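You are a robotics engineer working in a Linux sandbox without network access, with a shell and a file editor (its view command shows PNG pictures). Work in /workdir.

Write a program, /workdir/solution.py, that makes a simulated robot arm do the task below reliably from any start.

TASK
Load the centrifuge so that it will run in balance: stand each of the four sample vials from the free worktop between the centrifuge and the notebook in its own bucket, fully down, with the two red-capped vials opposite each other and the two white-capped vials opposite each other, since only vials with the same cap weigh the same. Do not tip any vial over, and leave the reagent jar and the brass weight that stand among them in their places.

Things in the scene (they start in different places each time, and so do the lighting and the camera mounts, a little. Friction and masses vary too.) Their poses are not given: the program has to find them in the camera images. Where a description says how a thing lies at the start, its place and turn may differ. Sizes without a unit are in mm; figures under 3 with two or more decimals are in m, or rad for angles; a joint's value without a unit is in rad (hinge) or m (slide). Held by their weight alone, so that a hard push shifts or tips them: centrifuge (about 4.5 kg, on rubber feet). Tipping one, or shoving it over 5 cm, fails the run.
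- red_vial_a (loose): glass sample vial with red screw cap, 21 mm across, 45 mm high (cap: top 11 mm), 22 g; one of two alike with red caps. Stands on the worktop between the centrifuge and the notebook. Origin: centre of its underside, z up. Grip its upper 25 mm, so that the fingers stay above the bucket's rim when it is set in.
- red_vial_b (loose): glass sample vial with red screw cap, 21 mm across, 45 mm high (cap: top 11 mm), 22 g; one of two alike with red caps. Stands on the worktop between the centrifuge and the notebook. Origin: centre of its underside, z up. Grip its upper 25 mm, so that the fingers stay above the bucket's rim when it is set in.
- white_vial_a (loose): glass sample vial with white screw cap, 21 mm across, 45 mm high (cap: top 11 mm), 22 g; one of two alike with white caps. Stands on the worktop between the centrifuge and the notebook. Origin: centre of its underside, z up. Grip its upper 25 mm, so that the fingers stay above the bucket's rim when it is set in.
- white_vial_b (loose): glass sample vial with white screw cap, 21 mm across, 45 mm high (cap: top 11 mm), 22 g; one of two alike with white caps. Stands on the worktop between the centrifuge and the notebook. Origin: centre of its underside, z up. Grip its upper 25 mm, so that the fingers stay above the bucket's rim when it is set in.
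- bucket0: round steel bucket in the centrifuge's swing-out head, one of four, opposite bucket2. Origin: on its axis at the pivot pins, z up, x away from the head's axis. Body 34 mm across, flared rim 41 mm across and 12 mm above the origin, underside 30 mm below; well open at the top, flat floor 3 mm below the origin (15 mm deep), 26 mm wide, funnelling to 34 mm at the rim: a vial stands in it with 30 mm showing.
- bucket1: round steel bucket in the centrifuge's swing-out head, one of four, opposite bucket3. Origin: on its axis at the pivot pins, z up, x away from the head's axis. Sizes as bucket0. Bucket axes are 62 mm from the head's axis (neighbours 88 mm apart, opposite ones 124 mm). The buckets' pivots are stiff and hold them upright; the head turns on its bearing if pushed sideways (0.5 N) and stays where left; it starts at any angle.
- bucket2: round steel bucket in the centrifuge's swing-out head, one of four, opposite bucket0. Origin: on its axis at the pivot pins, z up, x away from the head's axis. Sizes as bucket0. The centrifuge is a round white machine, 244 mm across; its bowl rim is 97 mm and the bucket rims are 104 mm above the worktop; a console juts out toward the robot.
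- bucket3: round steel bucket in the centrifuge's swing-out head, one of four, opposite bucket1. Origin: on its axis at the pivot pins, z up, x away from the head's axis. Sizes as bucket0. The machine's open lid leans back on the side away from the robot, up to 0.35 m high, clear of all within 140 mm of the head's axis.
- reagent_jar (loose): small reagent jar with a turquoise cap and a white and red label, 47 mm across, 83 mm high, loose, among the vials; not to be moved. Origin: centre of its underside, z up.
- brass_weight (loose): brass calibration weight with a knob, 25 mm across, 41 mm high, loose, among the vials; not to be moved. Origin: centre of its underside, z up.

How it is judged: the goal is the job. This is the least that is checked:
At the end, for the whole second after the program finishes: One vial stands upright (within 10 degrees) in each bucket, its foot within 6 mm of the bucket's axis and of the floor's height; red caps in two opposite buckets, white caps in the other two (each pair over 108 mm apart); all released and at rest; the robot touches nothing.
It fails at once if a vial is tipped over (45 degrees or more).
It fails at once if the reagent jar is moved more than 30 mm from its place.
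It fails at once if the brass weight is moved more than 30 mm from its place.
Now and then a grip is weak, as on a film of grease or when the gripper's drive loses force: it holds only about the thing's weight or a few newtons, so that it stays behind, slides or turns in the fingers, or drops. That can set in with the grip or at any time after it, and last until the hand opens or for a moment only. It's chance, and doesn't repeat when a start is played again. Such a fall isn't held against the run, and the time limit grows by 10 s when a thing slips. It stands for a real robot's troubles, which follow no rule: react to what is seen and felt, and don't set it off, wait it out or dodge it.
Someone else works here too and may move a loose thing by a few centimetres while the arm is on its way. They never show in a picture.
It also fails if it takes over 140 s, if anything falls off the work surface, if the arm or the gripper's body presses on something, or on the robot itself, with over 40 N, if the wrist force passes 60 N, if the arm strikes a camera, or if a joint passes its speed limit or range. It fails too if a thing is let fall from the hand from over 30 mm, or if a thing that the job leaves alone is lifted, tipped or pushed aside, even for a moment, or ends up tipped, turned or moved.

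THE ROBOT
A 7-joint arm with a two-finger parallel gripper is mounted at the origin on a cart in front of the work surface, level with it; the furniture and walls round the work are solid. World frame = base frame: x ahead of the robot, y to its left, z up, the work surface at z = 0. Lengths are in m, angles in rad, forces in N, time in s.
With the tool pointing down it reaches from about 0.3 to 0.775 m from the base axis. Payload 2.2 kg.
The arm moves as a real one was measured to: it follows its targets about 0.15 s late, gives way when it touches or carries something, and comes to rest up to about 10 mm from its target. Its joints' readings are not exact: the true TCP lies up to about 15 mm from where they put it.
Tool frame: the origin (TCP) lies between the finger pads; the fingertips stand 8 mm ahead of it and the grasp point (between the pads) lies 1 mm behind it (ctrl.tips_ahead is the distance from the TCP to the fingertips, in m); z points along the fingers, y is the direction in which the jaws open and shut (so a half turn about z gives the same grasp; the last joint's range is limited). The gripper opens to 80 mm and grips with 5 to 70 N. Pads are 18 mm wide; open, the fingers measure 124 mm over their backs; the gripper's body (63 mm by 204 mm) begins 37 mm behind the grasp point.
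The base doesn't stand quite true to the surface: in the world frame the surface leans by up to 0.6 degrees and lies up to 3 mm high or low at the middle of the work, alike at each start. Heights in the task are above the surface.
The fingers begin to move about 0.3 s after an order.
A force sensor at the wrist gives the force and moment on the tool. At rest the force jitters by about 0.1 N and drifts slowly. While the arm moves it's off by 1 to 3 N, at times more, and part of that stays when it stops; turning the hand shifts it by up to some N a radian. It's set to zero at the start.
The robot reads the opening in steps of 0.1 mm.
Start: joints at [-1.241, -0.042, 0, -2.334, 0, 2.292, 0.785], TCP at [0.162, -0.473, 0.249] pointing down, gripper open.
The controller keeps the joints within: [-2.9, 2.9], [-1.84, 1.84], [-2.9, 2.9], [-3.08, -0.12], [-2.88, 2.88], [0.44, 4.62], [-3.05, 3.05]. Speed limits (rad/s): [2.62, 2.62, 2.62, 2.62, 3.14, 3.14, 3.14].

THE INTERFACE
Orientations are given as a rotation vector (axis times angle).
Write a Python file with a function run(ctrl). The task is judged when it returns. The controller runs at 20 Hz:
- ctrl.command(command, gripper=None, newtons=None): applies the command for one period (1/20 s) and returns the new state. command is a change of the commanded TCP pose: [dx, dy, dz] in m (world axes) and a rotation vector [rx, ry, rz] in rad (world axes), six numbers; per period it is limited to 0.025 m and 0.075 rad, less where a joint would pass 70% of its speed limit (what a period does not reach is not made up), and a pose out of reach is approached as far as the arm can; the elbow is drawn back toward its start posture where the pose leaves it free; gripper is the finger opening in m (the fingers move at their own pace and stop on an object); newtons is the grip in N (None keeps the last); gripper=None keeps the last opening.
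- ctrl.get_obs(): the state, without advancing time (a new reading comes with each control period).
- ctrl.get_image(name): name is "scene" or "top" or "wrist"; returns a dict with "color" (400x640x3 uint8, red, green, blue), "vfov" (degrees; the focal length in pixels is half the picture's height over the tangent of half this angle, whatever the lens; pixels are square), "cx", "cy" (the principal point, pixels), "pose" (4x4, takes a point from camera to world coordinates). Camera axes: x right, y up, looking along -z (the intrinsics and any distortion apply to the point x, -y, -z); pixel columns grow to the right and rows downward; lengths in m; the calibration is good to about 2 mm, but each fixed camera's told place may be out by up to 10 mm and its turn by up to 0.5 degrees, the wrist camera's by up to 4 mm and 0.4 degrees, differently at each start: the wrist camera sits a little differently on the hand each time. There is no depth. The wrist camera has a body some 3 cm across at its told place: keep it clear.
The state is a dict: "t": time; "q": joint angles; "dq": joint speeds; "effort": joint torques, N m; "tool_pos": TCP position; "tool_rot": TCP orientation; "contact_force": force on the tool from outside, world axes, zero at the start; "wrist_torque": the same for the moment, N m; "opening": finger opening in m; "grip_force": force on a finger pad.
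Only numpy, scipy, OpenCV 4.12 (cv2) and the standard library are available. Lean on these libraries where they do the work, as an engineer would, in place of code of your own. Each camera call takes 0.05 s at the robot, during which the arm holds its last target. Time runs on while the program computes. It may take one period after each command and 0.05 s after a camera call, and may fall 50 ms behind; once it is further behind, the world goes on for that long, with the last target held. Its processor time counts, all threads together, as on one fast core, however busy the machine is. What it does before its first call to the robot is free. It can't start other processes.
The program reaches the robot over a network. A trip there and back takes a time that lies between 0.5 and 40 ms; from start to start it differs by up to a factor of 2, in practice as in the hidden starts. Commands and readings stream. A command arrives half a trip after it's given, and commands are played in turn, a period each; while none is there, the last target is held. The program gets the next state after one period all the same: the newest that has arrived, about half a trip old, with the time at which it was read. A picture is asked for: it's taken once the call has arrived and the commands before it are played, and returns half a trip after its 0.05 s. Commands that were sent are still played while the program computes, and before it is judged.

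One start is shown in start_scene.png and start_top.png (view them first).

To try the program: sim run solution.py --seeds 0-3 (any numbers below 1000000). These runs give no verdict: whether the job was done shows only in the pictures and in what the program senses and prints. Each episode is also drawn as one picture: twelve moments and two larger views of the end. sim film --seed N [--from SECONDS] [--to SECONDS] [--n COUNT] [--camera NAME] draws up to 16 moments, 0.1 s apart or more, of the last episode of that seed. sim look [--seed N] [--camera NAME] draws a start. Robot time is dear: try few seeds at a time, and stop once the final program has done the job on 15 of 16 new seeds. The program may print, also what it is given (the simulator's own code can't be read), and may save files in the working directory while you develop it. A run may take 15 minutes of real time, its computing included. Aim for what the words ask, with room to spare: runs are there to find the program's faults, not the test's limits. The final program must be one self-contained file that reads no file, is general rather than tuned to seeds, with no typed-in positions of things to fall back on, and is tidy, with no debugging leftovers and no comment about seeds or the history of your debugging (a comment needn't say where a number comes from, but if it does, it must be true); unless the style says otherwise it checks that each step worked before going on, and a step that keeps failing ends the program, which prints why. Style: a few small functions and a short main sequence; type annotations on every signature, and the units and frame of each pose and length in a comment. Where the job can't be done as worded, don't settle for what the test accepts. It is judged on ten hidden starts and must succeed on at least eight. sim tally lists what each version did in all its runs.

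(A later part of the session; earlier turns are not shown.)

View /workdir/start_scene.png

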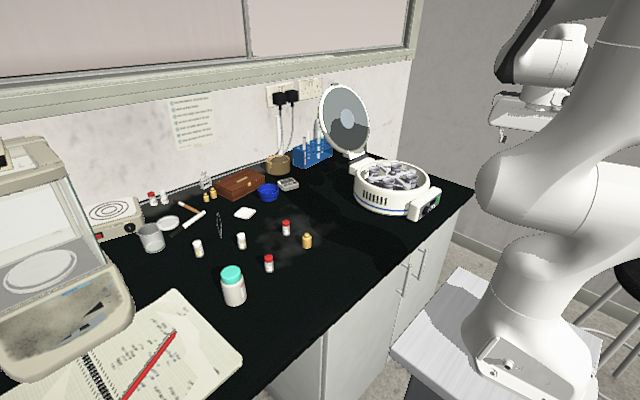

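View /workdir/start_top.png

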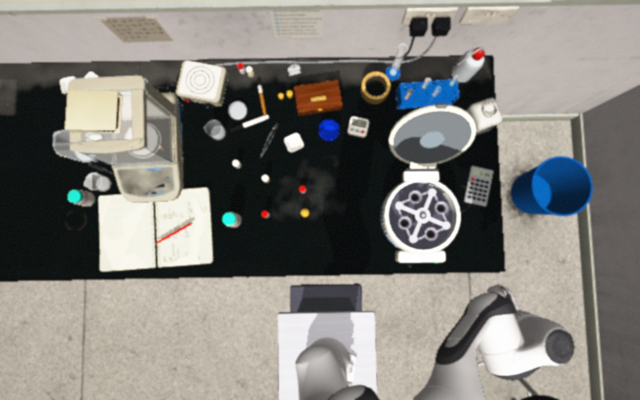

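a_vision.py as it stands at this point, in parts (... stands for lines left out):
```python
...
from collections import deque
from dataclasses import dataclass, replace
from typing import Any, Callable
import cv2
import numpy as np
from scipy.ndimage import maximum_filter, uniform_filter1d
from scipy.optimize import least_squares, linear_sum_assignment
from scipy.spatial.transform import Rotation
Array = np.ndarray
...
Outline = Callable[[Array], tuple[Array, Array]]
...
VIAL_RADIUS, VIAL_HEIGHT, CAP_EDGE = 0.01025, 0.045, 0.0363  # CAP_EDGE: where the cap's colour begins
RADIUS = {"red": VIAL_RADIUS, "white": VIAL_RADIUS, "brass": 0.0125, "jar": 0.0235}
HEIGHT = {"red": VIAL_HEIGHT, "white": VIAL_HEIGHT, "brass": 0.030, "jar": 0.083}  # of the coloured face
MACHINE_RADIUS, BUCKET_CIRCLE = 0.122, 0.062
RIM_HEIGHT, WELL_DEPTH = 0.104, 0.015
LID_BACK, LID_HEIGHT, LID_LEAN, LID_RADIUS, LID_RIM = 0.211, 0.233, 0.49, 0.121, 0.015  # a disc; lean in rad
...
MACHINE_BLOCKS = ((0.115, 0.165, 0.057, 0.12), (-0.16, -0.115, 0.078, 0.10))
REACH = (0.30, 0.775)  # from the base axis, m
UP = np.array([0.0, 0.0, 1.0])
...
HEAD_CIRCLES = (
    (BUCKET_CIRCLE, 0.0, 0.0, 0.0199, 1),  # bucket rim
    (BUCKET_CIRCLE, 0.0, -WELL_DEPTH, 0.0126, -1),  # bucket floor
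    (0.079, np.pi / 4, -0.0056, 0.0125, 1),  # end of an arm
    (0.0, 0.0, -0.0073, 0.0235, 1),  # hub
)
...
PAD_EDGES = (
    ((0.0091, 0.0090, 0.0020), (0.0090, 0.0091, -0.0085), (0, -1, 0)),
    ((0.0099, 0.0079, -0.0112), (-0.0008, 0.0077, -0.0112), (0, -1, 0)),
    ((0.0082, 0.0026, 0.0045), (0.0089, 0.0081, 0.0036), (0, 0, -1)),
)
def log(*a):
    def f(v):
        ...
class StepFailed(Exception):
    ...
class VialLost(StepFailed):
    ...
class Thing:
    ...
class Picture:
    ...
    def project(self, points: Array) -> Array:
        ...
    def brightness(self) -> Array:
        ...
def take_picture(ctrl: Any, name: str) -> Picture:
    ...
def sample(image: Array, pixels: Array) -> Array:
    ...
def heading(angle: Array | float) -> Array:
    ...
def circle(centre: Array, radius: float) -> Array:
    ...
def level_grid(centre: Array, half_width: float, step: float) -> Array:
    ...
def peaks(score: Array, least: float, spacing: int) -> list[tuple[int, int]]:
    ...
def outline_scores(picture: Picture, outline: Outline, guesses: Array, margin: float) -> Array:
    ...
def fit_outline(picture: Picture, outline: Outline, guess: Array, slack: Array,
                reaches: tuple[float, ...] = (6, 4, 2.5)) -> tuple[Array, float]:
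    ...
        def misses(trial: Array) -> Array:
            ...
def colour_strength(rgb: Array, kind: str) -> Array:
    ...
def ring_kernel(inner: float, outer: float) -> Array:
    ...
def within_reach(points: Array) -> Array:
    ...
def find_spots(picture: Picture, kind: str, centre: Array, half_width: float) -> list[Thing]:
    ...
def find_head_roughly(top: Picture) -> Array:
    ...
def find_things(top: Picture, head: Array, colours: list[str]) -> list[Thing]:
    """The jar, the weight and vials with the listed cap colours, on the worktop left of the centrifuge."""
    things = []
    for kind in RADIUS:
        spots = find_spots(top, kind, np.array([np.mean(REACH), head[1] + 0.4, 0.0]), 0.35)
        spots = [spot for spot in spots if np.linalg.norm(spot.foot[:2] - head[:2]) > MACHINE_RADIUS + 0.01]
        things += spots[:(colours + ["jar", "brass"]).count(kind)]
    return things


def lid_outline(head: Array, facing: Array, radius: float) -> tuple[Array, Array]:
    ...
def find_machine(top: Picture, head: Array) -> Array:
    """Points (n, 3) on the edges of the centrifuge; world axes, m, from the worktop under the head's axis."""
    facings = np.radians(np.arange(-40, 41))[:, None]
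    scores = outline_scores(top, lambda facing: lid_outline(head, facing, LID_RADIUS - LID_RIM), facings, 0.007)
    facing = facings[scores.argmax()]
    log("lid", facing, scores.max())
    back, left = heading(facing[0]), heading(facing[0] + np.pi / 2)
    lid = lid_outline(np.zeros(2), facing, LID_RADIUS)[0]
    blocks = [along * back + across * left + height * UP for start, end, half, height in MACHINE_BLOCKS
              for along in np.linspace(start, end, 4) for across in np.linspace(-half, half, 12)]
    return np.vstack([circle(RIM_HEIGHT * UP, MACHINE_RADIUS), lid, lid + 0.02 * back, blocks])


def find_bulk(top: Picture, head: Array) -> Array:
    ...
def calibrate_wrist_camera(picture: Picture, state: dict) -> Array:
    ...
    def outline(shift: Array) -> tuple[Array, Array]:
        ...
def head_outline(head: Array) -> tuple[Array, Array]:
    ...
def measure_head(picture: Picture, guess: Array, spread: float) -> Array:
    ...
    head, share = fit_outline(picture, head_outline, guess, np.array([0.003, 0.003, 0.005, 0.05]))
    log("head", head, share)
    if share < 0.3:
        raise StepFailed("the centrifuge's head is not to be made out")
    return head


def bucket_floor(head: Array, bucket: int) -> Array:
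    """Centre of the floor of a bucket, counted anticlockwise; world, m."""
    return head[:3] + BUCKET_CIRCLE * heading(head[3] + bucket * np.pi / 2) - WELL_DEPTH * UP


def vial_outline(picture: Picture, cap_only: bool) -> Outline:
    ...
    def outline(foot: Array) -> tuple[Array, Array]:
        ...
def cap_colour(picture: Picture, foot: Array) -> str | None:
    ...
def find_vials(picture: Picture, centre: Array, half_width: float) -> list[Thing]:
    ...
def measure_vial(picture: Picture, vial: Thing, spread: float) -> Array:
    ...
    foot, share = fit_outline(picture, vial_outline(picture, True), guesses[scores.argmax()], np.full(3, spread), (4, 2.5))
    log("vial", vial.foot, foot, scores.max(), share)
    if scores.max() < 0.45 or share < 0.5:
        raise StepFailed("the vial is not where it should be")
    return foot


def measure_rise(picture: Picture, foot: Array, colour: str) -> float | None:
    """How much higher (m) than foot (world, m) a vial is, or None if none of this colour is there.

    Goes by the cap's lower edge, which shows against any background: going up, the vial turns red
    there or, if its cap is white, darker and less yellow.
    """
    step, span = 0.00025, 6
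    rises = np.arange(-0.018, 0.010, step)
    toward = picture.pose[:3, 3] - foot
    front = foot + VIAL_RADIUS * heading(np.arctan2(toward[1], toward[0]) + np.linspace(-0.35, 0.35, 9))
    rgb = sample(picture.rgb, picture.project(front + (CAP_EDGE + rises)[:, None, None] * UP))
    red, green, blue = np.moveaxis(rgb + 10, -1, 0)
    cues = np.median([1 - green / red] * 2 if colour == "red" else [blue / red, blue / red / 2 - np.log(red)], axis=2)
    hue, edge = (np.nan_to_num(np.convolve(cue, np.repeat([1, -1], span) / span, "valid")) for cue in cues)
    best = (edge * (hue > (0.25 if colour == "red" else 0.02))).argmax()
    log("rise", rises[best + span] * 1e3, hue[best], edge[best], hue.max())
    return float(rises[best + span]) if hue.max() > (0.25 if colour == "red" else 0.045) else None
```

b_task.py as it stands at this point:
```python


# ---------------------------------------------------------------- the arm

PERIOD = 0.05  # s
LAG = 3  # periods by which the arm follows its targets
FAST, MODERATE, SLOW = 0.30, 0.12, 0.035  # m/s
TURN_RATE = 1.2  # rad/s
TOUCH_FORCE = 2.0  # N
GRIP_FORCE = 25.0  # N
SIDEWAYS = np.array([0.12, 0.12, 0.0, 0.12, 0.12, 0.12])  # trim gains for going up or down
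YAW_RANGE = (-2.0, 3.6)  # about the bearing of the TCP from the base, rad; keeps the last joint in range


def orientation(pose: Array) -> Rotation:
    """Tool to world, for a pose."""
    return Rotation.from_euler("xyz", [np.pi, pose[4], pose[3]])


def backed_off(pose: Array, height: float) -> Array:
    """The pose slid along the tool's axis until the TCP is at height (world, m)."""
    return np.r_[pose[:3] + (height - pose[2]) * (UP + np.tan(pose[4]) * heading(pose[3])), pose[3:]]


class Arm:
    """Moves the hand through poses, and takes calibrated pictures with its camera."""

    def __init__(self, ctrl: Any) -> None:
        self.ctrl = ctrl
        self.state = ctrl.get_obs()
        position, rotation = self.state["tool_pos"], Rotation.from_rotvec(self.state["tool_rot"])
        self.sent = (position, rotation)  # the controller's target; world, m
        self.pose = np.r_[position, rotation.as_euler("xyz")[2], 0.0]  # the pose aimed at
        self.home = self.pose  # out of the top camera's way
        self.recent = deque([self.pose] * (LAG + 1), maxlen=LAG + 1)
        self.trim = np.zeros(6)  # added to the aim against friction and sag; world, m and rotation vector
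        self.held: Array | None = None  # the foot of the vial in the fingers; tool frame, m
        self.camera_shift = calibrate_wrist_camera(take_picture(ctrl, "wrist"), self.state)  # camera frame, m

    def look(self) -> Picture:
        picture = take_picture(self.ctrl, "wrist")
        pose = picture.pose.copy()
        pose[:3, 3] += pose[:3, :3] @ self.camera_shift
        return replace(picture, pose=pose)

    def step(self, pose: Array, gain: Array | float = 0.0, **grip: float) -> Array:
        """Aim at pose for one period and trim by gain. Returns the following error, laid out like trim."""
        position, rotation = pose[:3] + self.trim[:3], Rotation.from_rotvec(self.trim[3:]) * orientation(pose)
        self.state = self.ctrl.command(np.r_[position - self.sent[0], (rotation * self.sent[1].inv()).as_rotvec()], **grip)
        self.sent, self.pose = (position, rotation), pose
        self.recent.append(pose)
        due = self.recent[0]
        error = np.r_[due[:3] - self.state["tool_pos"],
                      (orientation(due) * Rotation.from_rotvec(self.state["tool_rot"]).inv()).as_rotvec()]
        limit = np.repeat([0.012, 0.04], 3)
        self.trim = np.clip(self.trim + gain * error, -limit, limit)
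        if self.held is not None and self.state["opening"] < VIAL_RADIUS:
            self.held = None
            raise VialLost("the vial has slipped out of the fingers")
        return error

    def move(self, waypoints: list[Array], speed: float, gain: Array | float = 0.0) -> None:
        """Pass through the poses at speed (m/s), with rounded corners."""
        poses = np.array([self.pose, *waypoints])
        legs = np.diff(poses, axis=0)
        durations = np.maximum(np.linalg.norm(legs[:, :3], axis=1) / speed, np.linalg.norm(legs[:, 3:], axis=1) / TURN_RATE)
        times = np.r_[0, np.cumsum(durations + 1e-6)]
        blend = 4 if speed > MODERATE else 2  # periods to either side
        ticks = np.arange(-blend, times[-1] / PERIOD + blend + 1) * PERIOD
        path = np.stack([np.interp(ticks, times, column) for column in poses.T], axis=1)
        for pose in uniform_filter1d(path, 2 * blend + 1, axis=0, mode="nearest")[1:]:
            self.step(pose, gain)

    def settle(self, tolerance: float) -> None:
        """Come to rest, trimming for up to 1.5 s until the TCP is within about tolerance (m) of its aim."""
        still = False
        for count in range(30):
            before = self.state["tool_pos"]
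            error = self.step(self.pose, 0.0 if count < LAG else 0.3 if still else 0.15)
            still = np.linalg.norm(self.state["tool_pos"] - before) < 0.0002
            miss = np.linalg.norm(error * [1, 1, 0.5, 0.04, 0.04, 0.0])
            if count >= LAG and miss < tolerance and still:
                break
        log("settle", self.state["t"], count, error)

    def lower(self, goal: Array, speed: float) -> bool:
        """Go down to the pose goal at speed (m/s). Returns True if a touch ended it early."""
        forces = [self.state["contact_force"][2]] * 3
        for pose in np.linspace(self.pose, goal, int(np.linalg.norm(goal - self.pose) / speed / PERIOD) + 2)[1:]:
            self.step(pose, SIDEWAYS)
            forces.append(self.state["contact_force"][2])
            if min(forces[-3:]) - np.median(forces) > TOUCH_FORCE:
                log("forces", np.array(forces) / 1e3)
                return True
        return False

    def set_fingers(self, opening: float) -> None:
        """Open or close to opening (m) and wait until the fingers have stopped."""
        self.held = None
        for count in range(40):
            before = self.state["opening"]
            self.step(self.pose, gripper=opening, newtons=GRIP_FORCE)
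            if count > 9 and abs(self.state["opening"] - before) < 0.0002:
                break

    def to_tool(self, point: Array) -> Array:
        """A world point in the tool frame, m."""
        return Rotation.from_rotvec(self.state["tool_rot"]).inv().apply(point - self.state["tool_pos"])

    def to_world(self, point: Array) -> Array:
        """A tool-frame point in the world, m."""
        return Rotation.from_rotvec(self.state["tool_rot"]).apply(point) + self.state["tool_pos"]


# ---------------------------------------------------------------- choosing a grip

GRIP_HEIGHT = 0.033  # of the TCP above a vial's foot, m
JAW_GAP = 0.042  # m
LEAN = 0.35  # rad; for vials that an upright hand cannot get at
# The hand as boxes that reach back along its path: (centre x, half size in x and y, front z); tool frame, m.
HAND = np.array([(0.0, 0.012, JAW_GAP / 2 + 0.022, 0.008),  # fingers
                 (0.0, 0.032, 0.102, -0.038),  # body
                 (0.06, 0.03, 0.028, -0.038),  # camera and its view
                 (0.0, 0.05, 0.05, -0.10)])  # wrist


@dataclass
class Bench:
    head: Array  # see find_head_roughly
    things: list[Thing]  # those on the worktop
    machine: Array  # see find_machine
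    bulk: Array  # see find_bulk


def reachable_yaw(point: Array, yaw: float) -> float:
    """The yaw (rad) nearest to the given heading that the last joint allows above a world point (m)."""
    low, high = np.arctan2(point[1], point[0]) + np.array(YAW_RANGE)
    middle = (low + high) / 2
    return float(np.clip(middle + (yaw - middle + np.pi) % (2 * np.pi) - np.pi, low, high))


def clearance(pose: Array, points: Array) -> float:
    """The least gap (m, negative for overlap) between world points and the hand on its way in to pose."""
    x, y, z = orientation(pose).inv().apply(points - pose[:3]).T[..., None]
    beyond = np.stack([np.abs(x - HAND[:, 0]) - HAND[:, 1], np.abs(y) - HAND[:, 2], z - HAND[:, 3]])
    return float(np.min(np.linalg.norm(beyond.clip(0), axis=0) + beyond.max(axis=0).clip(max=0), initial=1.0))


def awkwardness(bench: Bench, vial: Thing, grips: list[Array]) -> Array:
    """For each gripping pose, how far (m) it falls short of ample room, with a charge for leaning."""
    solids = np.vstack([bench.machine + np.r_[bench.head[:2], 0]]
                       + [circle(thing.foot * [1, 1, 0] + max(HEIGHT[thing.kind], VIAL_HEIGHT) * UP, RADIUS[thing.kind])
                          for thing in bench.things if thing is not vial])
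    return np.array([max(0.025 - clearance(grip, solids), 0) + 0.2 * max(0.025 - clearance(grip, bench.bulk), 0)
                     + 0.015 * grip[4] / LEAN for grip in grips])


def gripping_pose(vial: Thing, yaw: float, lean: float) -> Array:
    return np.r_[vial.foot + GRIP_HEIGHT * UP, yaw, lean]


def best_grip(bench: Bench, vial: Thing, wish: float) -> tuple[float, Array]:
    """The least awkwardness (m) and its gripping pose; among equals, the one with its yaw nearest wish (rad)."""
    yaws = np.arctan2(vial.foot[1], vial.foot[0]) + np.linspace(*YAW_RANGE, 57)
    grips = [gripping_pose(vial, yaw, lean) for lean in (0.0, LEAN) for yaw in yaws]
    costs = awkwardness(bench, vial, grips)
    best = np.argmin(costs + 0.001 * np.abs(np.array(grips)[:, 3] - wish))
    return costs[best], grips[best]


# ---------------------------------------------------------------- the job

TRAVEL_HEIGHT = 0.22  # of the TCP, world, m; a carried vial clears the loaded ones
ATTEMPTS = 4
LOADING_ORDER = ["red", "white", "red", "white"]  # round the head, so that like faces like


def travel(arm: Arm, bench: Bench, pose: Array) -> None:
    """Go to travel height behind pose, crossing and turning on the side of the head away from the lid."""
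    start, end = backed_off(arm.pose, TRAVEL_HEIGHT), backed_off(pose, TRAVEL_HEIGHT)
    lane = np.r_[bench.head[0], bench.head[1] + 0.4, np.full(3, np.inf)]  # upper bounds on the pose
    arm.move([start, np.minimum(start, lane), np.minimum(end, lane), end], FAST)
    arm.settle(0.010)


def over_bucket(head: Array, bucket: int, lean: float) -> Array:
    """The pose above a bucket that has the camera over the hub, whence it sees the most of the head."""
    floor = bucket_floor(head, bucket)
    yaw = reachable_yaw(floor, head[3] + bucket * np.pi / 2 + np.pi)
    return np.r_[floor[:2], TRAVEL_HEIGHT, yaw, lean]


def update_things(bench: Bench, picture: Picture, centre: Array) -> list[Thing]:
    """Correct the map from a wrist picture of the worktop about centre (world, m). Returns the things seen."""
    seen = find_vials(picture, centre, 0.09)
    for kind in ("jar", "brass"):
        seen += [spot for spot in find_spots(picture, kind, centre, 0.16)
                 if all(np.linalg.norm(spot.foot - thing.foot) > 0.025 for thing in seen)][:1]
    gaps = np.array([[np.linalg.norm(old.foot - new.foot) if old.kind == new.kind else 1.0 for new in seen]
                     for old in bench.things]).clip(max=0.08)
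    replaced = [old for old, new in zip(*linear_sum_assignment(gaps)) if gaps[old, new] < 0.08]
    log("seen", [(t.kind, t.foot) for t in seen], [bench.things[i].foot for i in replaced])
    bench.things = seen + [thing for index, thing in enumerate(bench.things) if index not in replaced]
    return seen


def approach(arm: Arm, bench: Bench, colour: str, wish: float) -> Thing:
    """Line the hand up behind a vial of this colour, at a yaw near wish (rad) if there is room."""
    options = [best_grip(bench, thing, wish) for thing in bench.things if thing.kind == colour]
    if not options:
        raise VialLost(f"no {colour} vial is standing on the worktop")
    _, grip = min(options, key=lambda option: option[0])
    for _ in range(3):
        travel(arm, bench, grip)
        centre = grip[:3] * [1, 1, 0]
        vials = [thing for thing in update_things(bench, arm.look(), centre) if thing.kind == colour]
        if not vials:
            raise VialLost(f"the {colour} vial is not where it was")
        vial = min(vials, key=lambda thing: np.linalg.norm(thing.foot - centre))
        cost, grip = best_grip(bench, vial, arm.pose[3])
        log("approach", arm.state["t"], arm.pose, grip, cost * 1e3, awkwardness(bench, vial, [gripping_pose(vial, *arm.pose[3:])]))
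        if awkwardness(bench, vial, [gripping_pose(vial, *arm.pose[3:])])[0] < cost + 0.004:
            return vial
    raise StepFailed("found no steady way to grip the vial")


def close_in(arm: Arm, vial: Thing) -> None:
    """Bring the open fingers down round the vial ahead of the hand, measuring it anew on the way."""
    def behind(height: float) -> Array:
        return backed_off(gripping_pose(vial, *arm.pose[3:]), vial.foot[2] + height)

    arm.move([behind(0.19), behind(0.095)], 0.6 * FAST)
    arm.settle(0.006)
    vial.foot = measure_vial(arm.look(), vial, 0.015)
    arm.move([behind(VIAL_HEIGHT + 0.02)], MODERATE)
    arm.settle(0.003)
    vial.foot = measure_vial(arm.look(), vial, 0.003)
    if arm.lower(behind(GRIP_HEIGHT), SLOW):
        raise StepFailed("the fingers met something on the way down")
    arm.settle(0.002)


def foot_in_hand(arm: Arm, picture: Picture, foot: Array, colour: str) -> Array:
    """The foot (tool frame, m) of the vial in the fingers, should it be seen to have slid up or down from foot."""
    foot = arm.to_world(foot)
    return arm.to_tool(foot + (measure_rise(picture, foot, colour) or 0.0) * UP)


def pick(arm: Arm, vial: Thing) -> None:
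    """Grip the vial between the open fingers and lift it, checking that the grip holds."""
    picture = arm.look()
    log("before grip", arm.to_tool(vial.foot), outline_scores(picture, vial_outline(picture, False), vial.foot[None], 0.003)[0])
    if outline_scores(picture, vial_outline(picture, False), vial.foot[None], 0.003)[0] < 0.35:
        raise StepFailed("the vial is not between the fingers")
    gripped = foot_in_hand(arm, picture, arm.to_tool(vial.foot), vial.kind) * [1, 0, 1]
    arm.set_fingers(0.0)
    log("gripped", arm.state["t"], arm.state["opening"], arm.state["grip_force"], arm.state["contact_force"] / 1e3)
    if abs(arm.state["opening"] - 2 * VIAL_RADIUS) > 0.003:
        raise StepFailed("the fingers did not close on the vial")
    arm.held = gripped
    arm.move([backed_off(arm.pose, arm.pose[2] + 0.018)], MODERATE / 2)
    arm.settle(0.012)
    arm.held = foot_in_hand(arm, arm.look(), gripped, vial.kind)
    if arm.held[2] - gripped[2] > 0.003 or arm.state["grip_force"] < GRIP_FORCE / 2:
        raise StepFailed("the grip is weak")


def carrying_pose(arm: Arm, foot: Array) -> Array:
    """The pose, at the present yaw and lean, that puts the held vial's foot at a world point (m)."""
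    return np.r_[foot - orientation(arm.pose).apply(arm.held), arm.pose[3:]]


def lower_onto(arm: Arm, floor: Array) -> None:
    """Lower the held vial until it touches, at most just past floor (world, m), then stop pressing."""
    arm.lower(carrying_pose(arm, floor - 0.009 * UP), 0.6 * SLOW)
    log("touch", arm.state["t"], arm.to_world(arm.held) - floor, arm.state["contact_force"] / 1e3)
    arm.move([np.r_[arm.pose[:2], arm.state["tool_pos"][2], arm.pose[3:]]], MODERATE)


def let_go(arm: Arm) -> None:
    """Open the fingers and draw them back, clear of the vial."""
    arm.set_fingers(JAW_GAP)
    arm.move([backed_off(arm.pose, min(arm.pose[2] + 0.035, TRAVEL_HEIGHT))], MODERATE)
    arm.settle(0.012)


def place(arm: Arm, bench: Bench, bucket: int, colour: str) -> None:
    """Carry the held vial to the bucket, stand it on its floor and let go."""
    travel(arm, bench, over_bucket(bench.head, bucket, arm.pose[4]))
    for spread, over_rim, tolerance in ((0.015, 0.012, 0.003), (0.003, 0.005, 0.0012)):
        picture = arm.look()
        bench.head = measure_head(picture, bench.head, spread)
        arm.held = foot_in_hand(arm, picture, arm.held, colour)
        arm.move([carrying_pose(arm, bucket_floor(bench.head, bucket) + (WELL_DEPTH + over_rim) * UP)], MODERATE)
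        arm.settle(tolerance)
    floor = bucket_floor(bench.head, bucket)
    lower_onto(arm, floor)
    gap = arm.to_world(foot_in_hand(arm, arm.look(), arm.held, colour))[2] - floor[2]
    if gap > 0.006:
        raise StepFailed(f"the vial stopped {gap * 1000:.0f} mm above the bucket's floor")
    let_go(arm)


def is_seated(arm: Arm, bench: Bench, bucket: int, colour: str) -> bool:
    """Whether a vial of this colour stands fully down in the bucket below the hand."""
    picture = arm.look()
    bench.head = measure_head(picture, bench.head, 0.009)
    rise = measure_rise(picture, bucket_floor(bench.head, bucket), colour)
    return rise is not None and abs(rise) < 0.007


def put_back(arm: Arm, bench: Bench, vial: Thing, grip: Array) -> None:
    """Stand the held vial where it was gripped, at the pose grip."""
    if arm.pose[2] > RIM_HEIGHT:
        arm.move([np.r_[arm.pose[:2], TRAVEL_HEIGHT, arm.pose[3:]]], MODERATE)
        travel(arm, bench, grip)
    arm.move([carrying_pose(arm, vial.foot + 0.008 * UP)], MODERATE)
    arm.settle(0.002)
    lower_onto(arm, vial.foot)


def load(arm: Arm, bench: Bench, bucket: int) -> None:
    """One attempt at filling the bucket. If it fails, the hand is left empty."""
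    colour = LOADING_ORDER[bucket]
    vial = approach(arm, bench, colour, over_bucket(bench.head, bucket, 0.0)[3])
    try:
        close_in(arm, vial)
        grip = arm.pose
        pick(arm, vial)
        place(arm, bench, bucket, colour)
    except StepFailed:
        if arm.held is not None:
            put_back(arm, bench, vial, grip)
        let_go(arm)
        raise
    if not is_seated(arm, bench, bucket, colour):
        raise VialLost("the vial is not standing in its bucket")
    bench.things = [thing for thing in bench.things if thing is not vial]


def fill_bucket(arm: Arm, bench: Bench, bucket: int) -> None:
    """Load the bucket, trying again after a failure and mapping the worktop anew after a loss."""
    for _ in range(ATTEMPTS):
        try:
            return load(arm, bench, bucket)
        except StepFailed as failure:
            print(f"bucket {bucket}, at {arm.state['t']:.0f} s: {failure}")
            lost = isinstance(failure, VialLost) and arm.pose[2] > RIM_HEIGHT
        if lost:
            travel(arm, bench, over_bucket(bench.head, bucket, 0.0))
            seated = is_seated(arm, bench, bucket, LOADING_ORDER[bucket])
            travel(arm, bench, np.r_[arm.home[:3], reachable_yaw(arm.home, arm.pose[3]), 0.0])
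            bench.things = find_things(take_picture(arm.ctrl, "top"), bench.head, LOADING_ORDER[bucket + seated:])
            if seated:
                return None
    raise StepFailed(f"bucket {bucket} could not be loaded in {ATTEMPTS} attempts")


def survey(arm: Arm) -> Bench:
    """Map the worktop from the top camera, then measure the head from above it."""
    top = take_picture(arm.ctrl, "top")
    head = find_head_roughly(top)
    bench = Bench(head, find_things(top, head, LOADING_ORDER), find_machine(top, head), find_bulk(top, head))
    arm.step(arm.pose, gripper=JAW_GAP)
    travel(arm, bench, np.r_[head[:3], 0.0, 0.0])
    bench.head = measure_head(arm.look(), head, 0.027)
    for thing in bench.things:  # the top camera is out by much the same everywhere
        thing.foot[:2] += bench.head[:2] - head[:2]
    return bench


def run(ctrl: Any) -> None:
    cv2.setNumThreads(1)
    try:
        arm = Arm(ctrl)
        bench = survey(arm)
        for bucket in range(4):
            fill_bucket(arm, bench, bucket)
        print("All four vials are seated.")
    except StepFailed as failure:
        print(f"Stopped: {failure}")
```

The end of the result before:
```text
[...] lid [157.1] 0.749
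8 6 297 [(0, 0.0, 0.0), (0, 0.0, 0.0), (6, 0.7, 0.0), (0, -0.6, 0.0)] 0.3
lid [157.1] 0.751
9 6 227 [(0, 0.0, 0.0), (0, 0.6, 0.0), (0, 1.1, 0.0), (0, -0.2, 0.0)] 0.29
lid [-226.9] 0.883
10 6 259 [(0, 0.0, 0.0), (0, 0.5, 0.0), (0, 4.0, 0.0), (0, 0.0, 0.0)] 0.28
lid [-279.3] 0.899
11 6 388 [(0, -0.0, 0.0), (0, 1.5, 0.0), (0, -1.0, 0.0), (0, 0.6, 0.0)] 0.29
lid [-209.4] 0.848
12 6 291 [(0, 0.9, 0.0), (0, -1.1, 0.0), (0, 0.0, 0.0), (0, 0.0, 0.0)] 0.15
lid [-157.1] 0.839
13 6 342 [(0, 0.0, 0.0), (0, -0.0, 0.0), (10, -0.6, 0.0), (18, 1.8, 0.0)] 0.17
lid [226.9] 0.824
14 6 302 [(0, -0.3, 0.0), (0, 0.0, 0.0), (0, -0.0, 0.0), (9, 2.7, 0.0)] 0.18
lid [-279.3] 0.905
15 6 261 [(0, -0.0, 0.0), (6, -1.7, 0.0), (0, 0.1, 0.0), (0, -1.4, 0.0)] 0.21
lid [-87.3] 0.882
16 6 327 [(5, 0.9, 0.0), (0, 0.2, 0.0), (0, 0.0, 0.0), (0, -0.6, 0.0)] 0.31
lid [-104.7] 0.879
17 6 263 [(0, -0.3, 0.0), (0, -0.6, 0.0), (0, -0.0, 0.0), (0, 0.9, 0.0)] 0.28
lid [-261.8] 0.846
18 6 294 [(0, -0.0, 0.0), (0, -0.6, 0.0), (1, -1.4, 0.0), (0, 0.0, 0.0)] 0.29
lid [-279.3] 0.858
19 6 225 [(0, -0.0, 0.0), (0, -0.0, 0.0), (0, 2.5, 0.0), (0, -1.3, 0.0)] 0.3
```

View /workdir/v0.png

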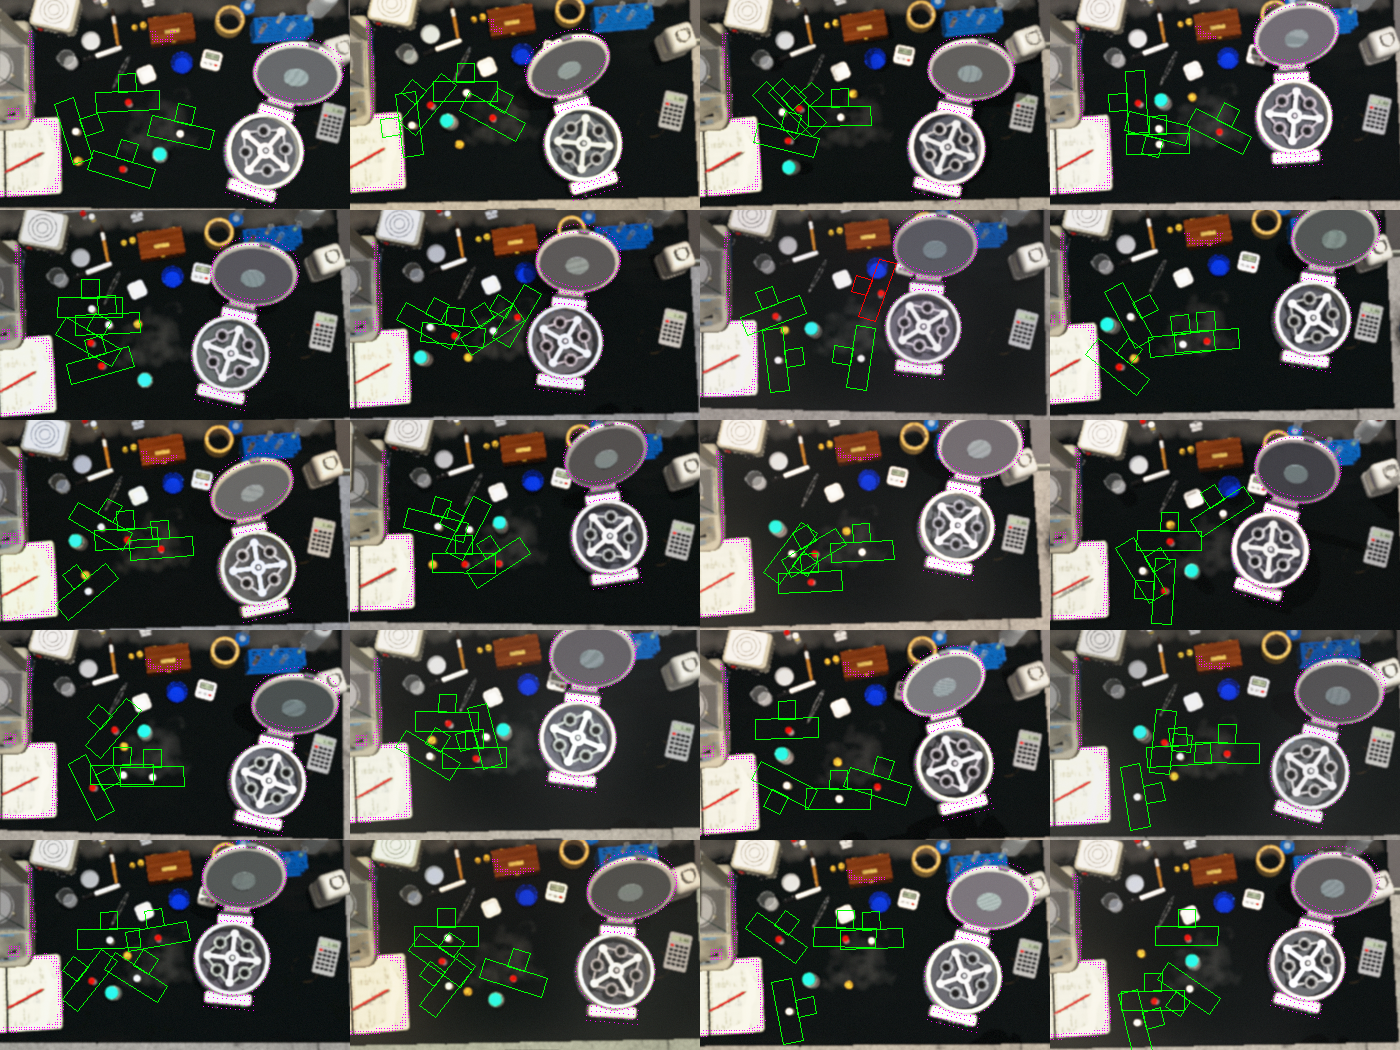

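```bash
cd /workdir; python3 - <<'E'
s=open('a_vision.py').read()
s=s.replace('''def measure_rise''','''def measure_jar(picture: Picture, jar: Thing) -> list[Thing]:
    """The jar placed by its cap's edge, part of which the fingers may hide; empty if too little shows."""
    def outline(params: Array) -> tuple[Array, Array]:
        return circle(np.r_[params[:2], jar.foot[2] + HEIGHT["jar"]], params[2]), circle(np.zeros(3), 1.0)

    turquoise = colour_strength(picture.rgb, "jar").clip(0, 50)
    params, share = fit_outline(replace(picture, rgb=np.dstack([turquoise] * 3)), outline,
                                np.r_[jar.foot[:2], RADIUS["jar"]], np.array([0.01, 0.01, 0.001]), (14, 8, 4))
    log("jar", jar.foot, params, share)
    return [Thing("jar", np.r_[params[:2], jar.foot[2]])] if share > 0.4 else []


def measure_rise''')
s=s.replace('''def bucket_floor(''','''def under_head(head: Array) -> Array:
    """The point of the worktop on the head's axis; world, m."""
    return head[:3] - RIM_HEIGHT * UP


def bucket_floor(''')
s=s.replace('''world axes, m, from the worktop under the head's axis."""''','''world axes, m, from under_head."""''')
s=s.replace("np.array([np.mean(REACH), head[1] + 0.4, 0.0]), 0.35)","np.array([np.mean(REACH), head[1] + 0.4, 0.0]), 0.35)")
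open('a_vision.py','w').write(s)
s=open('b_task.py').read()
s=s.replace("bench.machine + np.r_[bench.head[:2], 0]","bench.machine + under_head(bench.head)").replace("thing.foot * [1, 1, 0] + max","thing.foot + max")
s=s.replace('''    for kind in ("jar", "brass"):
        seen += [spot for spot in find_spots(picture, kind, centre, 0.16)
                 if all(np.linalg.norm(spot.foot - thing.foot) > 0.025 for thing in seen)][:1]
''','''    seen += [spot for spot in find_spots(picture, "brass", centre, 0.11)
             if all(np.linalg.norm(spot.foot - vial.foot) > 0.025 for vial in seen)][:1]
    for spot in find_spots(picture, "jar", centre, 0.17)[:1]:
        seen += measure_jar(picture, spot)
''')
s=s.replace("centre = grip[:3] * [1, 1, 0]","centre = grip[:3] - GRIP_HEIGHT * UP")
s=s.replace('''    for thing in bench.things:  # the top camera is out by much the same everywhere
        thing.foot[:2] += bench.head[:2] - head[:2]
''','''    map_things(bench, top, LOADING_ORDER)
''').replace("Bench(head, find_things(top, head, LOADING_ORDER), find_machine","Bench(head, head, [], find_machine")
s=s.replace("    things: list[Thing]  # those","    head_from_top: Array  # the same as the top camera has it\n    things: list[Thing]  # those")
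s=s.replace('''bench.things = find_things(take_picture(arm.ctrl, "top"), bench.head, LOADING''','''map_things(bench, take_picture(arm.ctrl, "top"), LOADING''')
s=s.replace('''def update_things(''','''def map_things(bench: Bench, top: Picture, colours: list[str]) -> None:
    """Map the loose things from a top picture, taking out the error that the camera shows at the head."""
    error = bench.head_from_top[:3] - bench.head[:3]
    bench.things = [Thing(thing.kind, thing.foot - error) for thing in find_things(top, bench.head_from_top, colours)]


def update_things(''')
open('b_task.py','w').write(s)
E
cat a_vision.py b_task.py c_rec.py > dev.py; sim run dev.py --seeds 5-6 > o.txt; cat o.txt
```

```text
seed 5: ran (100.36 s, 1.77 s of it while the program computed)
  peaks (forces smoothed over 0.04 s; joint_speed as a share of its limit): {'wrist_N': 6.45, 'joint_speed': 0.45}
  printed:
    lid [-139.6] 0.883
    settle 3.017 13 [0.4, -0.6, -0.9, 0.8, 7.5, 1.4]
    head [514.3, -149.8, 110.3, 248.1] 0.741
    settle 7.133 12 [-0.3, -1.5, 1.3, -7.6, -9.4, -10.3]
    peaks [[[550.3, 214.2, 6.3], 1.0, 'red'], [[580.3, 296.2, 6.3], 0.999, 'white'], [[478.3, 174.2, 6.3], 0.99, None]]
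    jar [476.3, 316.2, 6.3] [475.0, 314.8, 21.3] 0.722
    seen [['red', [550.3, 214.2, 6.3]], ['white', [580.3, 296.2, 6.3]], ['brass', [478.3, 174.2, 6.3]], ['jar', [475.0, 314.8, 6.3]]] [[546.3, 210.2, 6.3], [578.3, 290.2, 6.3], [476.3, 166.2, 6.3], [476.3, 312.2, 6.3]]
    approach 7.133 [546.3, 210.2, 220.0, 2967.4, 0.0] [550.3, 214.2, 39.3, 2971.2, 0.0] 0.0 [0.0]
    settle 8.65 4 [3.2, 2.6, -1.7, 15.3, -32.3, -22.7]
    vial [550.3, 214.2, 6.3] [546.3, 217.8, 7.0] 0.952 1.0
    settle 10.308 22 [-0.3, -0.3, 0.6, -1.0, 0.8, 8.1]
    vial [546.3, 217.8, 7.0] [545.7, 218.8, 6.6] 0.958 1.0
    settle 11.775 8 [-0.4, -0.2, -1.9, -1.6, 2.7, 2.5]
    before grip [0.4, -0.3, 34.9] 0.995
    rise -0.5 0.494 0.494 0.494
    gripped 12.492 0.02 24.999 [0.4, -0.6, 0.3]
    settle 13.242 3 [-8.5, -3.7, 6.2, -10.4, 22.1, 0.0]
    rise 0.25 0.5 0.5 0.5
    settle 16.708 18 [-0.4, -0.1, 0.2, -2.2, -3.2, 0.1]
    head [513.7, -149.8, 110.9, 250.4] 0.756
    rise 1.5 0.523 0.523 0.523
    settle 18.567 18 [-1.2, -0.2, 1.4, -4.3, 5.8, -1.6]
    head [513.9, -148.4, 110.9, 252.6] 0.644
    rise -0.75 0.509 0.509 0.509
    settle 20.275 25 [-0.9, 0.1, 0.2, 4.3, 3.7, 0.3]
    forces [-0.3, -0.3, -0.3, -0.3, -0.0, -0.1, 0.2, 0.3, 0.0, -0.6, -0.5, -0.3, -0.8, -0.8, -0.2, 0.0, 0.1, 0.6, 0.0, 0.2, 0.9, 0.1, 0.7, 0.4, 3.3, 1.6, 3.6, 3.7, 5.0]
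    touch 21.575 [1.1, -0.1, 0.5] [-0.6, 0.1, 5.0]
    rise 0.5 0.498 0.498 0.498
    settle 24.433 24 [1.9, -0.3, -0.7, -1.0, -5.4, 0.2]
    head [513.8, -148.8, 111.1, 244.0] 0.606
    rise 3.75 0.409 0.409 0.409
    settle 30.3 22 [-1.8, -0.7, 0.9, 3.2, -0.2, 0.0]
    peaks [[[580.3, 298.2, 6.3], 0.999, 'white']]
    jar [484.3, 306.2, 6.3] [488.2, 312.8, 18.8] 0.417
    seen [['white', [580.3, 298.2, 6.3]], ['jar', [488.2, 312.8, 6.3]]] [[580.3, 296.2, 6.3], [475.0, 314.8, 6.3]]
    approach 30.3 [580.3, 296.2, 220.0, -828.0, 0.0] [580.3, 298.2, 39.3, -625.3, 0.0] 0.0 [7.5]
    settle 32.092 9 [-1.9, -0.5, 0.3, 8.5, 3.2, 17.0]
    peaks [[[580.3, 298.2, 6.3], 0.999, 'white']]
    jar [488.3, 322.2, 6.3] [486.1, 315.5, 21.5] 0.271
    seen [['white', [580.3, 298.2, 6.3]]] [[580.3, 298.2, 6.3]]
    approach 32.092 [580.3, 298.2, 220.0, -625.3, 0.0] [580.3, 298.2, 39.3, -625.3, 0.0] 0.0 [0.0]
    settle 33.575 4 [3.2, 2.1, -2.0, 20.4, -30.8, -0.3]
    vial [580.3, 298.2, 6.3] [580.6, 298.2, 8.5] 0.977 1.0
    settle 34.883 15 [-1.5, -0.3, -2.1, 5.1, 0.3, -2.2]
    vial [580.6, 298.2, 8.5] [580.0, 299.0, 7.7] 0.982 1.0
    settle 36.442 10 [-0.2, 0.1, -1.5, -1.9, 4.5, -1.0]
    before grip [-0.3, 0.2, 34.5] 0.996
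    rise 1.5 0.022 0.192 0.172
    gripped 37.158 0.02 25.0 [-0.1, -0.3, -0.1]
    settle 37.908 3 [-8.3, -4.7, 6.6, -13.3, 23.4, 0.7]
    rise -3.25 0.169 0.083 0.169
    settle 39.525 24 [1.1, 0.6, -0.8, 2.6, -4.6, -0.3]
    touch 40.375 [-6.1, -3.3, 2.5] [-0.6, -0.5, 0.1]
    settle 42.825 17 [0.0, 0.0, 1.4, 0.4, 0.5, -0.0]
    bucket 1, at 43 s: the grip is weak
    settle 45.475 23 [-1.3, -0.8, 0.7, -0.4, -1.5, -1.0]
    peaks [[[580.0, 295.0, 7.7], 0.999, 'white']]
    jar [490.0, 321.0, 7.7] [489.9, 313.7, 18.7] 0.396
    seen [['white', [580.0, 295.0, 7.7]]] [[580.0, 299.0, 7.7]]
    approach 45.475 [580.0, 299.0, 220.0, -624.0, 0.0] [580.0, 295.0, 40.7, -629.5, 0.0] 0.0 [0.0]
    settle 46.95 4 [3.6, -1.9, -0.5, 14.1, -33.9, 0.3]
    vial [580.0, 295.0, 7.7] [579.8, 296.7, 8.8] 0.973 1.0
    settle 48.258 15 [-1.5, -1.6, -1.4, -1.5, -3.3, 1.9]
    vial [579.8, 296.7, 8.8] [579.1, 297.5, 7.8] 0.981 1.0
    settle 49.767 9 [-0.0, 0.1, -1.9, -5.3, 2.6, 2.1]
    before grip [-0.0, 0.1, 34.9] 0.996
    rise 1.5 0.024 0.19 0.17
    gripped 50.483 0.02 25.0 [-0.5, -0.3, 0.3]
    settle 51.233 3 [-8.5, -4.1, 6.4, -15.3, 22.2, 2.2]
    rise -2.5 0.17 0.083 0.17
    settle 53.85 3 [-3.3, 0.5, 4.6, 6.4, -12.6, -32.8]
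    head [515.0, -148.4, 110.2, 240.3] 0.769
    rise 4.25 0.191 0.635 0.193
    settle 55.95 22 [-2.6, -0.2, -0.3, -2.0, 4.3, 3.9]
    head [515.1, -147.0, 110.6, 242.0] 0.6
    rise -0.5 0.194 0.638 0.199
    settle 57.858 29 [-1.0, 0.4, -0.8, 2.6, 7.5, -9.2]
    forces [-0.4, -0.4, -0.4, -0.2, -0.2, 0.0, 0.0, 0.5, 0.3, -0.3, -0.2, -0.4, -0.5, -0.5, -0.1, -0.6, -0.7, -0.2, -0.2, -0.4, -0.2, 0.0, 0.2, 7.4, 0.8, 4.5, 4.3, 5.3]
    touch 59.108 [1.9, -0.4, 2.0] [-0.6, -0.1, 5.3]
    rise 0.25 0.201 0.643 0.201
    settle 61.967 24 [1.7, -0.3, -0.9, -0.8, -4.5, 0.1]
    head [515.2, -147.4, 110.7, 216.6] 0.625
    rise 1.5 0.145 0.473 0.157
    settle 66.158 23 [-1.7, 0.1, 0.9, 1.2, -2.4, -3.9]
    peaks [[[562.3, 84.2, 6.3], 0.997, 'white'], [[606.3, 2.2, 6.3], 0.986, 'red']]
    seen [['white', [562.3, 84.2, 6.3]], ['red', [606.3, 2.2, 6.3]]] [[604.3, 0.2, 6.3], [560.3, 82.2, 6.3]]
    approach 66.158 [604.3, 0.2, 220.0, 1000.4, 0.0] [606.3, 2.2, 39.3, 1003.7, 0.0] 3.658 [3.7]
    settle 67.633 4 [2.5, 0.4, -0.6, -0.5, -37.9, -6.5]
    vial [606.3, 2.2, 6.3] [606.5, 6.2, 7.0] 0.849 1.0
    settle 68.95 15 [-2.3, 0.5, -1.3, 3.1, -2.4, -10.6]
    vial [606.5, 6.2, 7.0] [605.9, 6.4, 5.6] 0.867 1.0
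    settle 70.508 9 [-0.2, 0.1, -1.9, 1.7, 3.9, -0.7]
    before grip [-0.0, -0.4, 34.9] 0.976
    rise -0.5 0.486 0.486 0.486
    gripped 71.217 0.02 24.984 [-0.4, -0.7, 0.2]
    settle 71.967 3 [-9.3, 0.1, 6.5, 1.7, 25.3, -0.6]
    rise 2.75 0.514 0.514 0.514
    settle 74.175 3 [-5.8, 2.2, 5.2, 9.3, -16.1, -11.3]
    head [514.4, -148.6, 110.2, 210.2] 0.713
    rise -1.75 0.535 0.535 0.535
    settle 75.375 5 [0.4, -1.6, 1.6, 9.7, -4.3, 13.0]
    head [514.5, -146.8, 110.4, 212.7] 0.613
    rise 0.5 0.499 0.499 0.499
    settle 76.642 17 [0.1, 0.5, 1.3, -2.6, 0.4, -5.6]
    forces [-0.2, -0.2, -0.2, -0.1, -0.3, -0.1, -0.0, 0.1, -0.4, -0.4, -0.0, -0.3, -0.5, -0.7, -0.6, 0.0, -0.6, -0.4, 0.1, 0.1, -0.0, -0.1, -0.1, -0.6, -0.1, -0.0, 8.8, 3.0, 3.7]
    touch 77.942 [0.9, -0.4, -1.6] [-0.9, -0.1, 3.7]
    rise 0.75 0.497 0.497 0.497
    settle 80.6 21 [0.7, -0.8, -1.6, -5.2, -0.7, 3.3]
    head [514.4, -147.3, 110.5, 215.9] 0.631
    rise -2.0 0.399 0.399 0.399
    settle 83.067 5 [5.6, -0.5, -3.9, -12.3, -0.8, 29.0]
    peaks [[[564.3, 84.2, 6.3], 0.988, 'white'], [[480.3, 170.2, 6.3], 0.987, None]]
    seen [['white', [564.3, 84.2, 6.3]], ['brass', [478.3, 170.2, 6.3]]] [[562.3, 84.2, 6.3], [478.3, 174.2, 6.3]]
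    approach 83.067 [562.3, 84.2, 220.0, 1748.7, 0.0] [564.3, 84.2, 39.3, 1748.2, 0.0] 0.0 [0.0]
    settle 85.2 17 [-2.1, -0.3, 1.9, 0.2, 5.8, 1.0]
    vial [564.3, 84.2, 6.3] [561.9, 89.6, 7.3] 0.913 1.0
    settle 86.425 12 [-2.2, 0.4, 1.4, 3.0, 12.1, -9.7]
    vial [561.9, 89.6, 7.3] [561.7, 90.4, 6.9] 0.93 1.0
    settle 87.892 8 [0.0, 0.0, -3.3, 0.2, -3.0, 1.5]
    before grip [-0.0, 0.1, 36.3] 0.974
    rise -0.25 0.038 0.213 0.166
    gripped 88.608 0.02 24.993 [-0.0, -1.1, -0.2]
    settle 89.358 3 [-9.0, -1.8, 5.8, -3.8, 22.5, 5.5]
    rise 2.5 0.046 0.231 0.165
    settle 92.717 22 [0.3, -0.7, -0.1, -3.4, -3.0, -4.1]
    head [513.0, -149.3, 110.2, 216.4] 0.669
    rise -0.75 0.2 0.605 0.209
    settle 93.908 5 [0.8, -0.5, 1.3, -15.6, -36.1, -2.9]
    head [513.0, -148.2, 109.9, 218.5] 0.594
    rise 1.0 0.201 0.607 0.207
    settle 95.067 15 [-0.5, -0.3, 1.3, -4.0, 5.9, -3.8]
    forces [-0.1, -0.1, -0.1, -0.6, -0.4, -0.2, -0.1, -0.3, -0.2, -0.7, -0.2, 0.0, -0.2, -0.5, -0.2, -0.4, -0.3, -0.3, -0.2, -0.2, -0.2, -0.2, -0.4, 3.1, 3.5, 3.2]
    touch 96.217 [0.1, 0.5, 2.5] [-0.3, -0.6, 3.2]
    rise -1.0 0.207 0.606 0.208
    settle 98.883 20 [-0.1, 0.1, -1.5, -1.6, -3.2, -0.0]
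    head [513.0, -148.2, 109.9, 219.7] 0.631
    rise 3.25 0.148 0.422 0.162
    All four vials are seated.
    END 98.9 d/r14105271.pkl
seed 6: ran (87.92 s, 1.39 s of it while the program computed)
  peaks (forces smoothed over 0.04 s; joint_speed as a share of its limit): {'wrist_N': 5.34, 'joint_speed': 0.53}
  printed:
    lid [-69.8] 0.761
    settle 3.067 13 [0.7, -0.9, -1.1, -0.8, 4.6, 1.6]
    head [552.9, -179.2, 110.8, 1380.8] 0.759
    settle 6.642 20 [-2.1, 0.6, 1.7, 14.1, 2.2, 2.6]
    peaks [[[592.9, 310.8, 6.8], 0.999, 'red'], [[550.9, 282.8, 6.8], 0.989, None]]
    jar [550.9, 184.8, 6.8] [549.2, 185.0, 21.1] 0.667
    seen [['red', [592.9, 310.8, 6.8]], ['brass', [550.9, 284.8, 6.8]], ['jar', [549.2, 185.0, 6.8]]] [[582.9, 306.8, 6.8], [538.9, 276.8, 6.8], [540.9, 178.8, 6.8]]
    approach 6.642 [582.9, 306.8, 220.0, 384.5, 0.0] [592.9, 310.8, 39.8, 382.8, 0.0] 8.903 [8.9]
    settle 8.833 18 [-0.9, -0.3, 1.2, -3.4, 1.8, -2.0]
    vial [592.9, 310.8, 6.8] [591.1, 313.0, 7.9] 0.953 1.0
    settle 9.892 10 [-2.1, -1.3, 1.5, -6.3, 6.4, -2.1]
    vial [591.1, 313.0, 7.9] [590.3, 313.5, 6.9] 0.941 1.0
    settle 11.4 9 [0.6, 0.3, -3.1, -0.9, 0.5, 0.2]
    before grip [0.7, -0.1, 36.1] 0.821
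    rise 0.75 0.522 0.522 0.522
    gripped 12.117 0.02 24.992 [-0.9, -0.4, 0.2]
    settle 12.867 3 [-7.8, -4.4, 6.0, -11.4, 19.5, -0.3]
    rise 4.75 0.533 0.533 0.533
    settle 16.433 6 [0.1, -4.8, 1.7, -0.2, 3.4, -26.6]
    head [554.5, -178.4, 111.4, 1385.6] 0.769
    rise -1.5 0.549 0.549 0.549
    settle 17.633 5 [-0.9, -1.0, 2.1, -1.7, -16.2, -7.2]
    head [554.5, -177.3, 111.7, 1388.2] 0.575
    rise 0.5 0.541 0.541 0.541
    settle 18.85 15 [0.1, -0.1, 1.6, -3.1, 3.9, 4.9]
    forces [0.1, 0.1, 0.1, 0.0, -0.0, -0.1, -0.1, 0.2, 0.1, 0.1, -0.5, -0.1, -0.0, -0.0, 0.3, -0.0, -0.0, 0.9, 0.2, 0.5, 0.1, -0.3, -0.3, 5.8, 2.1, 3.8]
    touch 20.0 [0.1, -0.1, 1.8] [-0.2, 0.3, 3.8]
    rise -0.25 0.542 0.542 0.542
    settle 22.617 20 [-0.0, 0.0, -1.4, -1.3, -3.4, 0.1]
    head [554.6, -177.6, 111.7, 1372.9] 0.594
    rise 2.0 0.428 0.428 0.428
    settle 26.267 3 [4.1, 0.6, -2.7, 10.5, -38.7, 34.8]
    peaks [[[452.9, 20.8, 6.8], 0.999, 'white']]
    seen [['white', [452.9, 20.8, 6.8]]] [[450.9, 16.8, 6.8]]
    approach 26.267 [450.9, 16.8, 220.0, 1437.2, 0.0] [452.9, 20.8, 39.8, 1445.9, 0.0] 0.0 [0.0]
    settle 28.592 21 [-1.6, -0.0, 1.9, 0.5, 1.1, -1.3]
    vial [452.9, 20.8, 6.8] [453.6, 26.1, 7.9] 0.952 1.0
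    settle 29.6 9 [-2.6, 0.5, 2.0, -0.6, 1.6, -11.6]
    vial [453.6, 26.1, 7.9] [453.6, 26.8, 7.0] 0.956 1.0
    settle 31.108 9 [0.3, 0.0, -2.2, 0.3, 3.8, 0.1]
    before grip [0.1, 0.1, 35.2] 0.838
    rise -0.75 0.028 0.134 0.134
    gripped 31.817 0.02 24.993 [-0.9, -0.6, -0.1]
    settle 32.617 4 [-9.2, -0.6, 7.4, -0.0, 26.5, -0.7]
    rise 2.25 0.031 0.128 0.131
    settle 35.225 3 [-0.8, 0.4, 1.3, 28.6, 24.2, -23.1]
    head [553.4, -177.3, 111.0, 1365.9] 0.771
    rise 1.0 0.232 0.607 0.241
    settle 36.425 5 [1.1, 0.2, 1.7, 15.1, -17.8, -5.1]
    head [553.6, -176.1, 111.2, 1367.8] 0.594
    rise -2.5 0.241 0.612 0.25
    settle 37.042 5 [0.3, -0.2, -2.1, 8.1, -9.7, 1.7]
    forces [-0.2, -0.2, -0.2, -0.1, 0.3, 0.0, -0.1, 0.1, -0.2, -0.7, -0.2, 0.1, -0.3, -0.1, 0.1, 0.0, -0.3, -0.2, -0.3, -0.3, -0.3, 0.1, -0.2, 0.1, -0.4, -0.2, 8.5, 2.4, 3.0]
    touch 38.342 [0.9, -0.1, -0.3] [-1.0, -0.0, 3.0]
    rise 1.25 0.241 0.598 0.241
    settle 41.058 21 [0.5, -1.1, -1.2, -8.0, 0.6, -1.1]
    head [553.4, -176.5, 111.1, 1367.8] 0.613
    rise 0.25 0.179 0.452 0.186
    settle 44.692 22 [-1.7, -0.3, 0.5, 0.3, -2.2, 1.1]
    peaks [[[672.9, -47.2, 6.8], 0.997, 'red'], [[756.9, -125.2, 6.8], 0.579, 'white']]
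    seen [['red', [672.9, -47.2, 6.8]]] [[670.9, -43.2, 6.8]]
    approach 44.692 [686.2, 20.8, 220.0, 1335.7, 350.0] [672.9, -47.2, 39.8, 1330.0, 350.0] 17.404 [17.8]
    settle 46.217 4 [1.2, -0.8, -1.8, 14.0, -34.3, 9.9]
    vial [672.9, -47.2, 6.8] [673.9, -38.5, 9.5] 0.97 1.0
    settle 47.883 22 [-1.3, 0.2, 1.8, 0.9, 0.7, -2.6]
    vial [673.9, -38.5, 9.5] [673.6, -37.8, 8.8] 0.961 1.0
    settle 49.95 19 [-1.2, 0.1, 1.0, -1.0, 4.2, 0.7]
    before grip [10.7, -1.3, 30.1] 0.671
    rise -1.5 0.62 0.62 0.62
    gripped 50.658 0.02 24.984 [-0.6, -0.5, -0.1]
    settle 51.508 5 [-9.6, 0.3, 7.6, -4.0, 26.1, -9.3]
    rise 0.0 0.615 0.615 0.615
    settle 54.817 18 [-0.2, 0.4, 0.5, -1.3, -0.0, -2.7]
    head [552.6, -177.1, 111.4, 1365.7] 0.726
    rise -0.25 0.62 0.62 0.62
    settle 56.842 22 [1.8, -1.1, -1.7, 0.1, 4.8, 10.0]
    head [552.8, -175.6, 111.2, 1365.1] 0.546
    rise 0.0 0.611 0.611 0.611
    settle 58.7 29 [-2.9, 1.1, 2.0, 1.6, 4.7, -1.8]
    touch 60.1 [-3.1, 0.9, -0.5] [-1.4, 0.6, 6.5]
    rise 0.0 0.615 0.615 0.615
    settle 63.008 24 [0.9, -0.4, -0.8, 1.8, -3.4, 0.2]
    head [553.0, -176.0, 111.3, 1365.1] 0.619
    rise 0.0 0.541 0.541 0.541
    settle 67.542 23 [-1.5, -0.8, 1.0, 3.1, -0.1, -0.1]
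    peaks [[[444.9, 298.8, 6.8], 0.999, 'white'], [[350.9, 378.8, 6.8], 0.598, 'white']]
    seen [['white', [444.9, 298.8, 6.8]], ['brass', [546.9, 282.8, 6.8]]] [[550.9, 284.8, 6.8], [436.9, 290.8, 6.8]]
    approach 67.542 [436.9, 290.8, 220.0, -1412.7, -0.0] [444.9, 298.8, 39.8, -1408.6, 0.0] 3.117 [3.1]
    settle 69.058 6 [-1.3, -0.6, 0.2, 1.8, 0.4, 0.4]
    vial [444.9, 298.8, 6.8] [443.0, 298.9, 5.6] 0.967 1.0
    settle 70.075 8 [-1.8, -0.7, 0.6, 2.3, 3.7, -1.7]
    vial [443.0, 298.9, 5.6] [442.4, 298.9, 6.0] 0.956 1.0
    settle 72.042 18 [-0.4, -0.4, 0.8, -0.7, 0.7, 4.6]
    before grip [0.3, 0.4, 32.2] 0.786
    rise 0.5 0.029 0.126 0.133
    gripped 72.758 0.02 24.986 [0.1, 0.3, -0.1]
    settle 73.508 3 [-7.8, -5.8, 7.8, -14.1, 20.7, 10.3]
    rise -0.75 0.036 0.122 0.134
    settle 79.475 16 [0.7, -0.2, -1.2, -3.1, -0.6, -0.4]
    head [552.3, -180.2, 112.1, 1364.1] 0.7
    rise 0.25 0.247 0.56 0.247
    settle 80.667 5 [1.6, -1.1, 0.8, -17.1, -36.1, -3.4]
    head [552.1, -178.9, 112.1, 1368.4] 0.531
    rise 2.25 0.241 0.56 0.243
    settle 82.525 29 [-0.9, 0.4, 1.4, 3.6, 2.5, 1.5]
    touch 83.925 [-1.9, 0.6, 2.8] [-0.7, -0.3, 3.7]
    rise -2.25 0.246 0.563 0.246
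    settle 86.433 17 [-0.4, 0.2, 1.5, -0.3, -2.3, 1.0]
    head [552.2, -178.9, 112.0, 1358.7] 0.55
    rise -0.75 0.206 0.46 0.209
    All four vials are seated.
    END 86.4 d/r14143143.pkl
seed 5 drawn, picture: /workdir/pics/film_28_5.png
seed 6 drawn, picture: /workdir/pics/film_28_6.png
2 run
```

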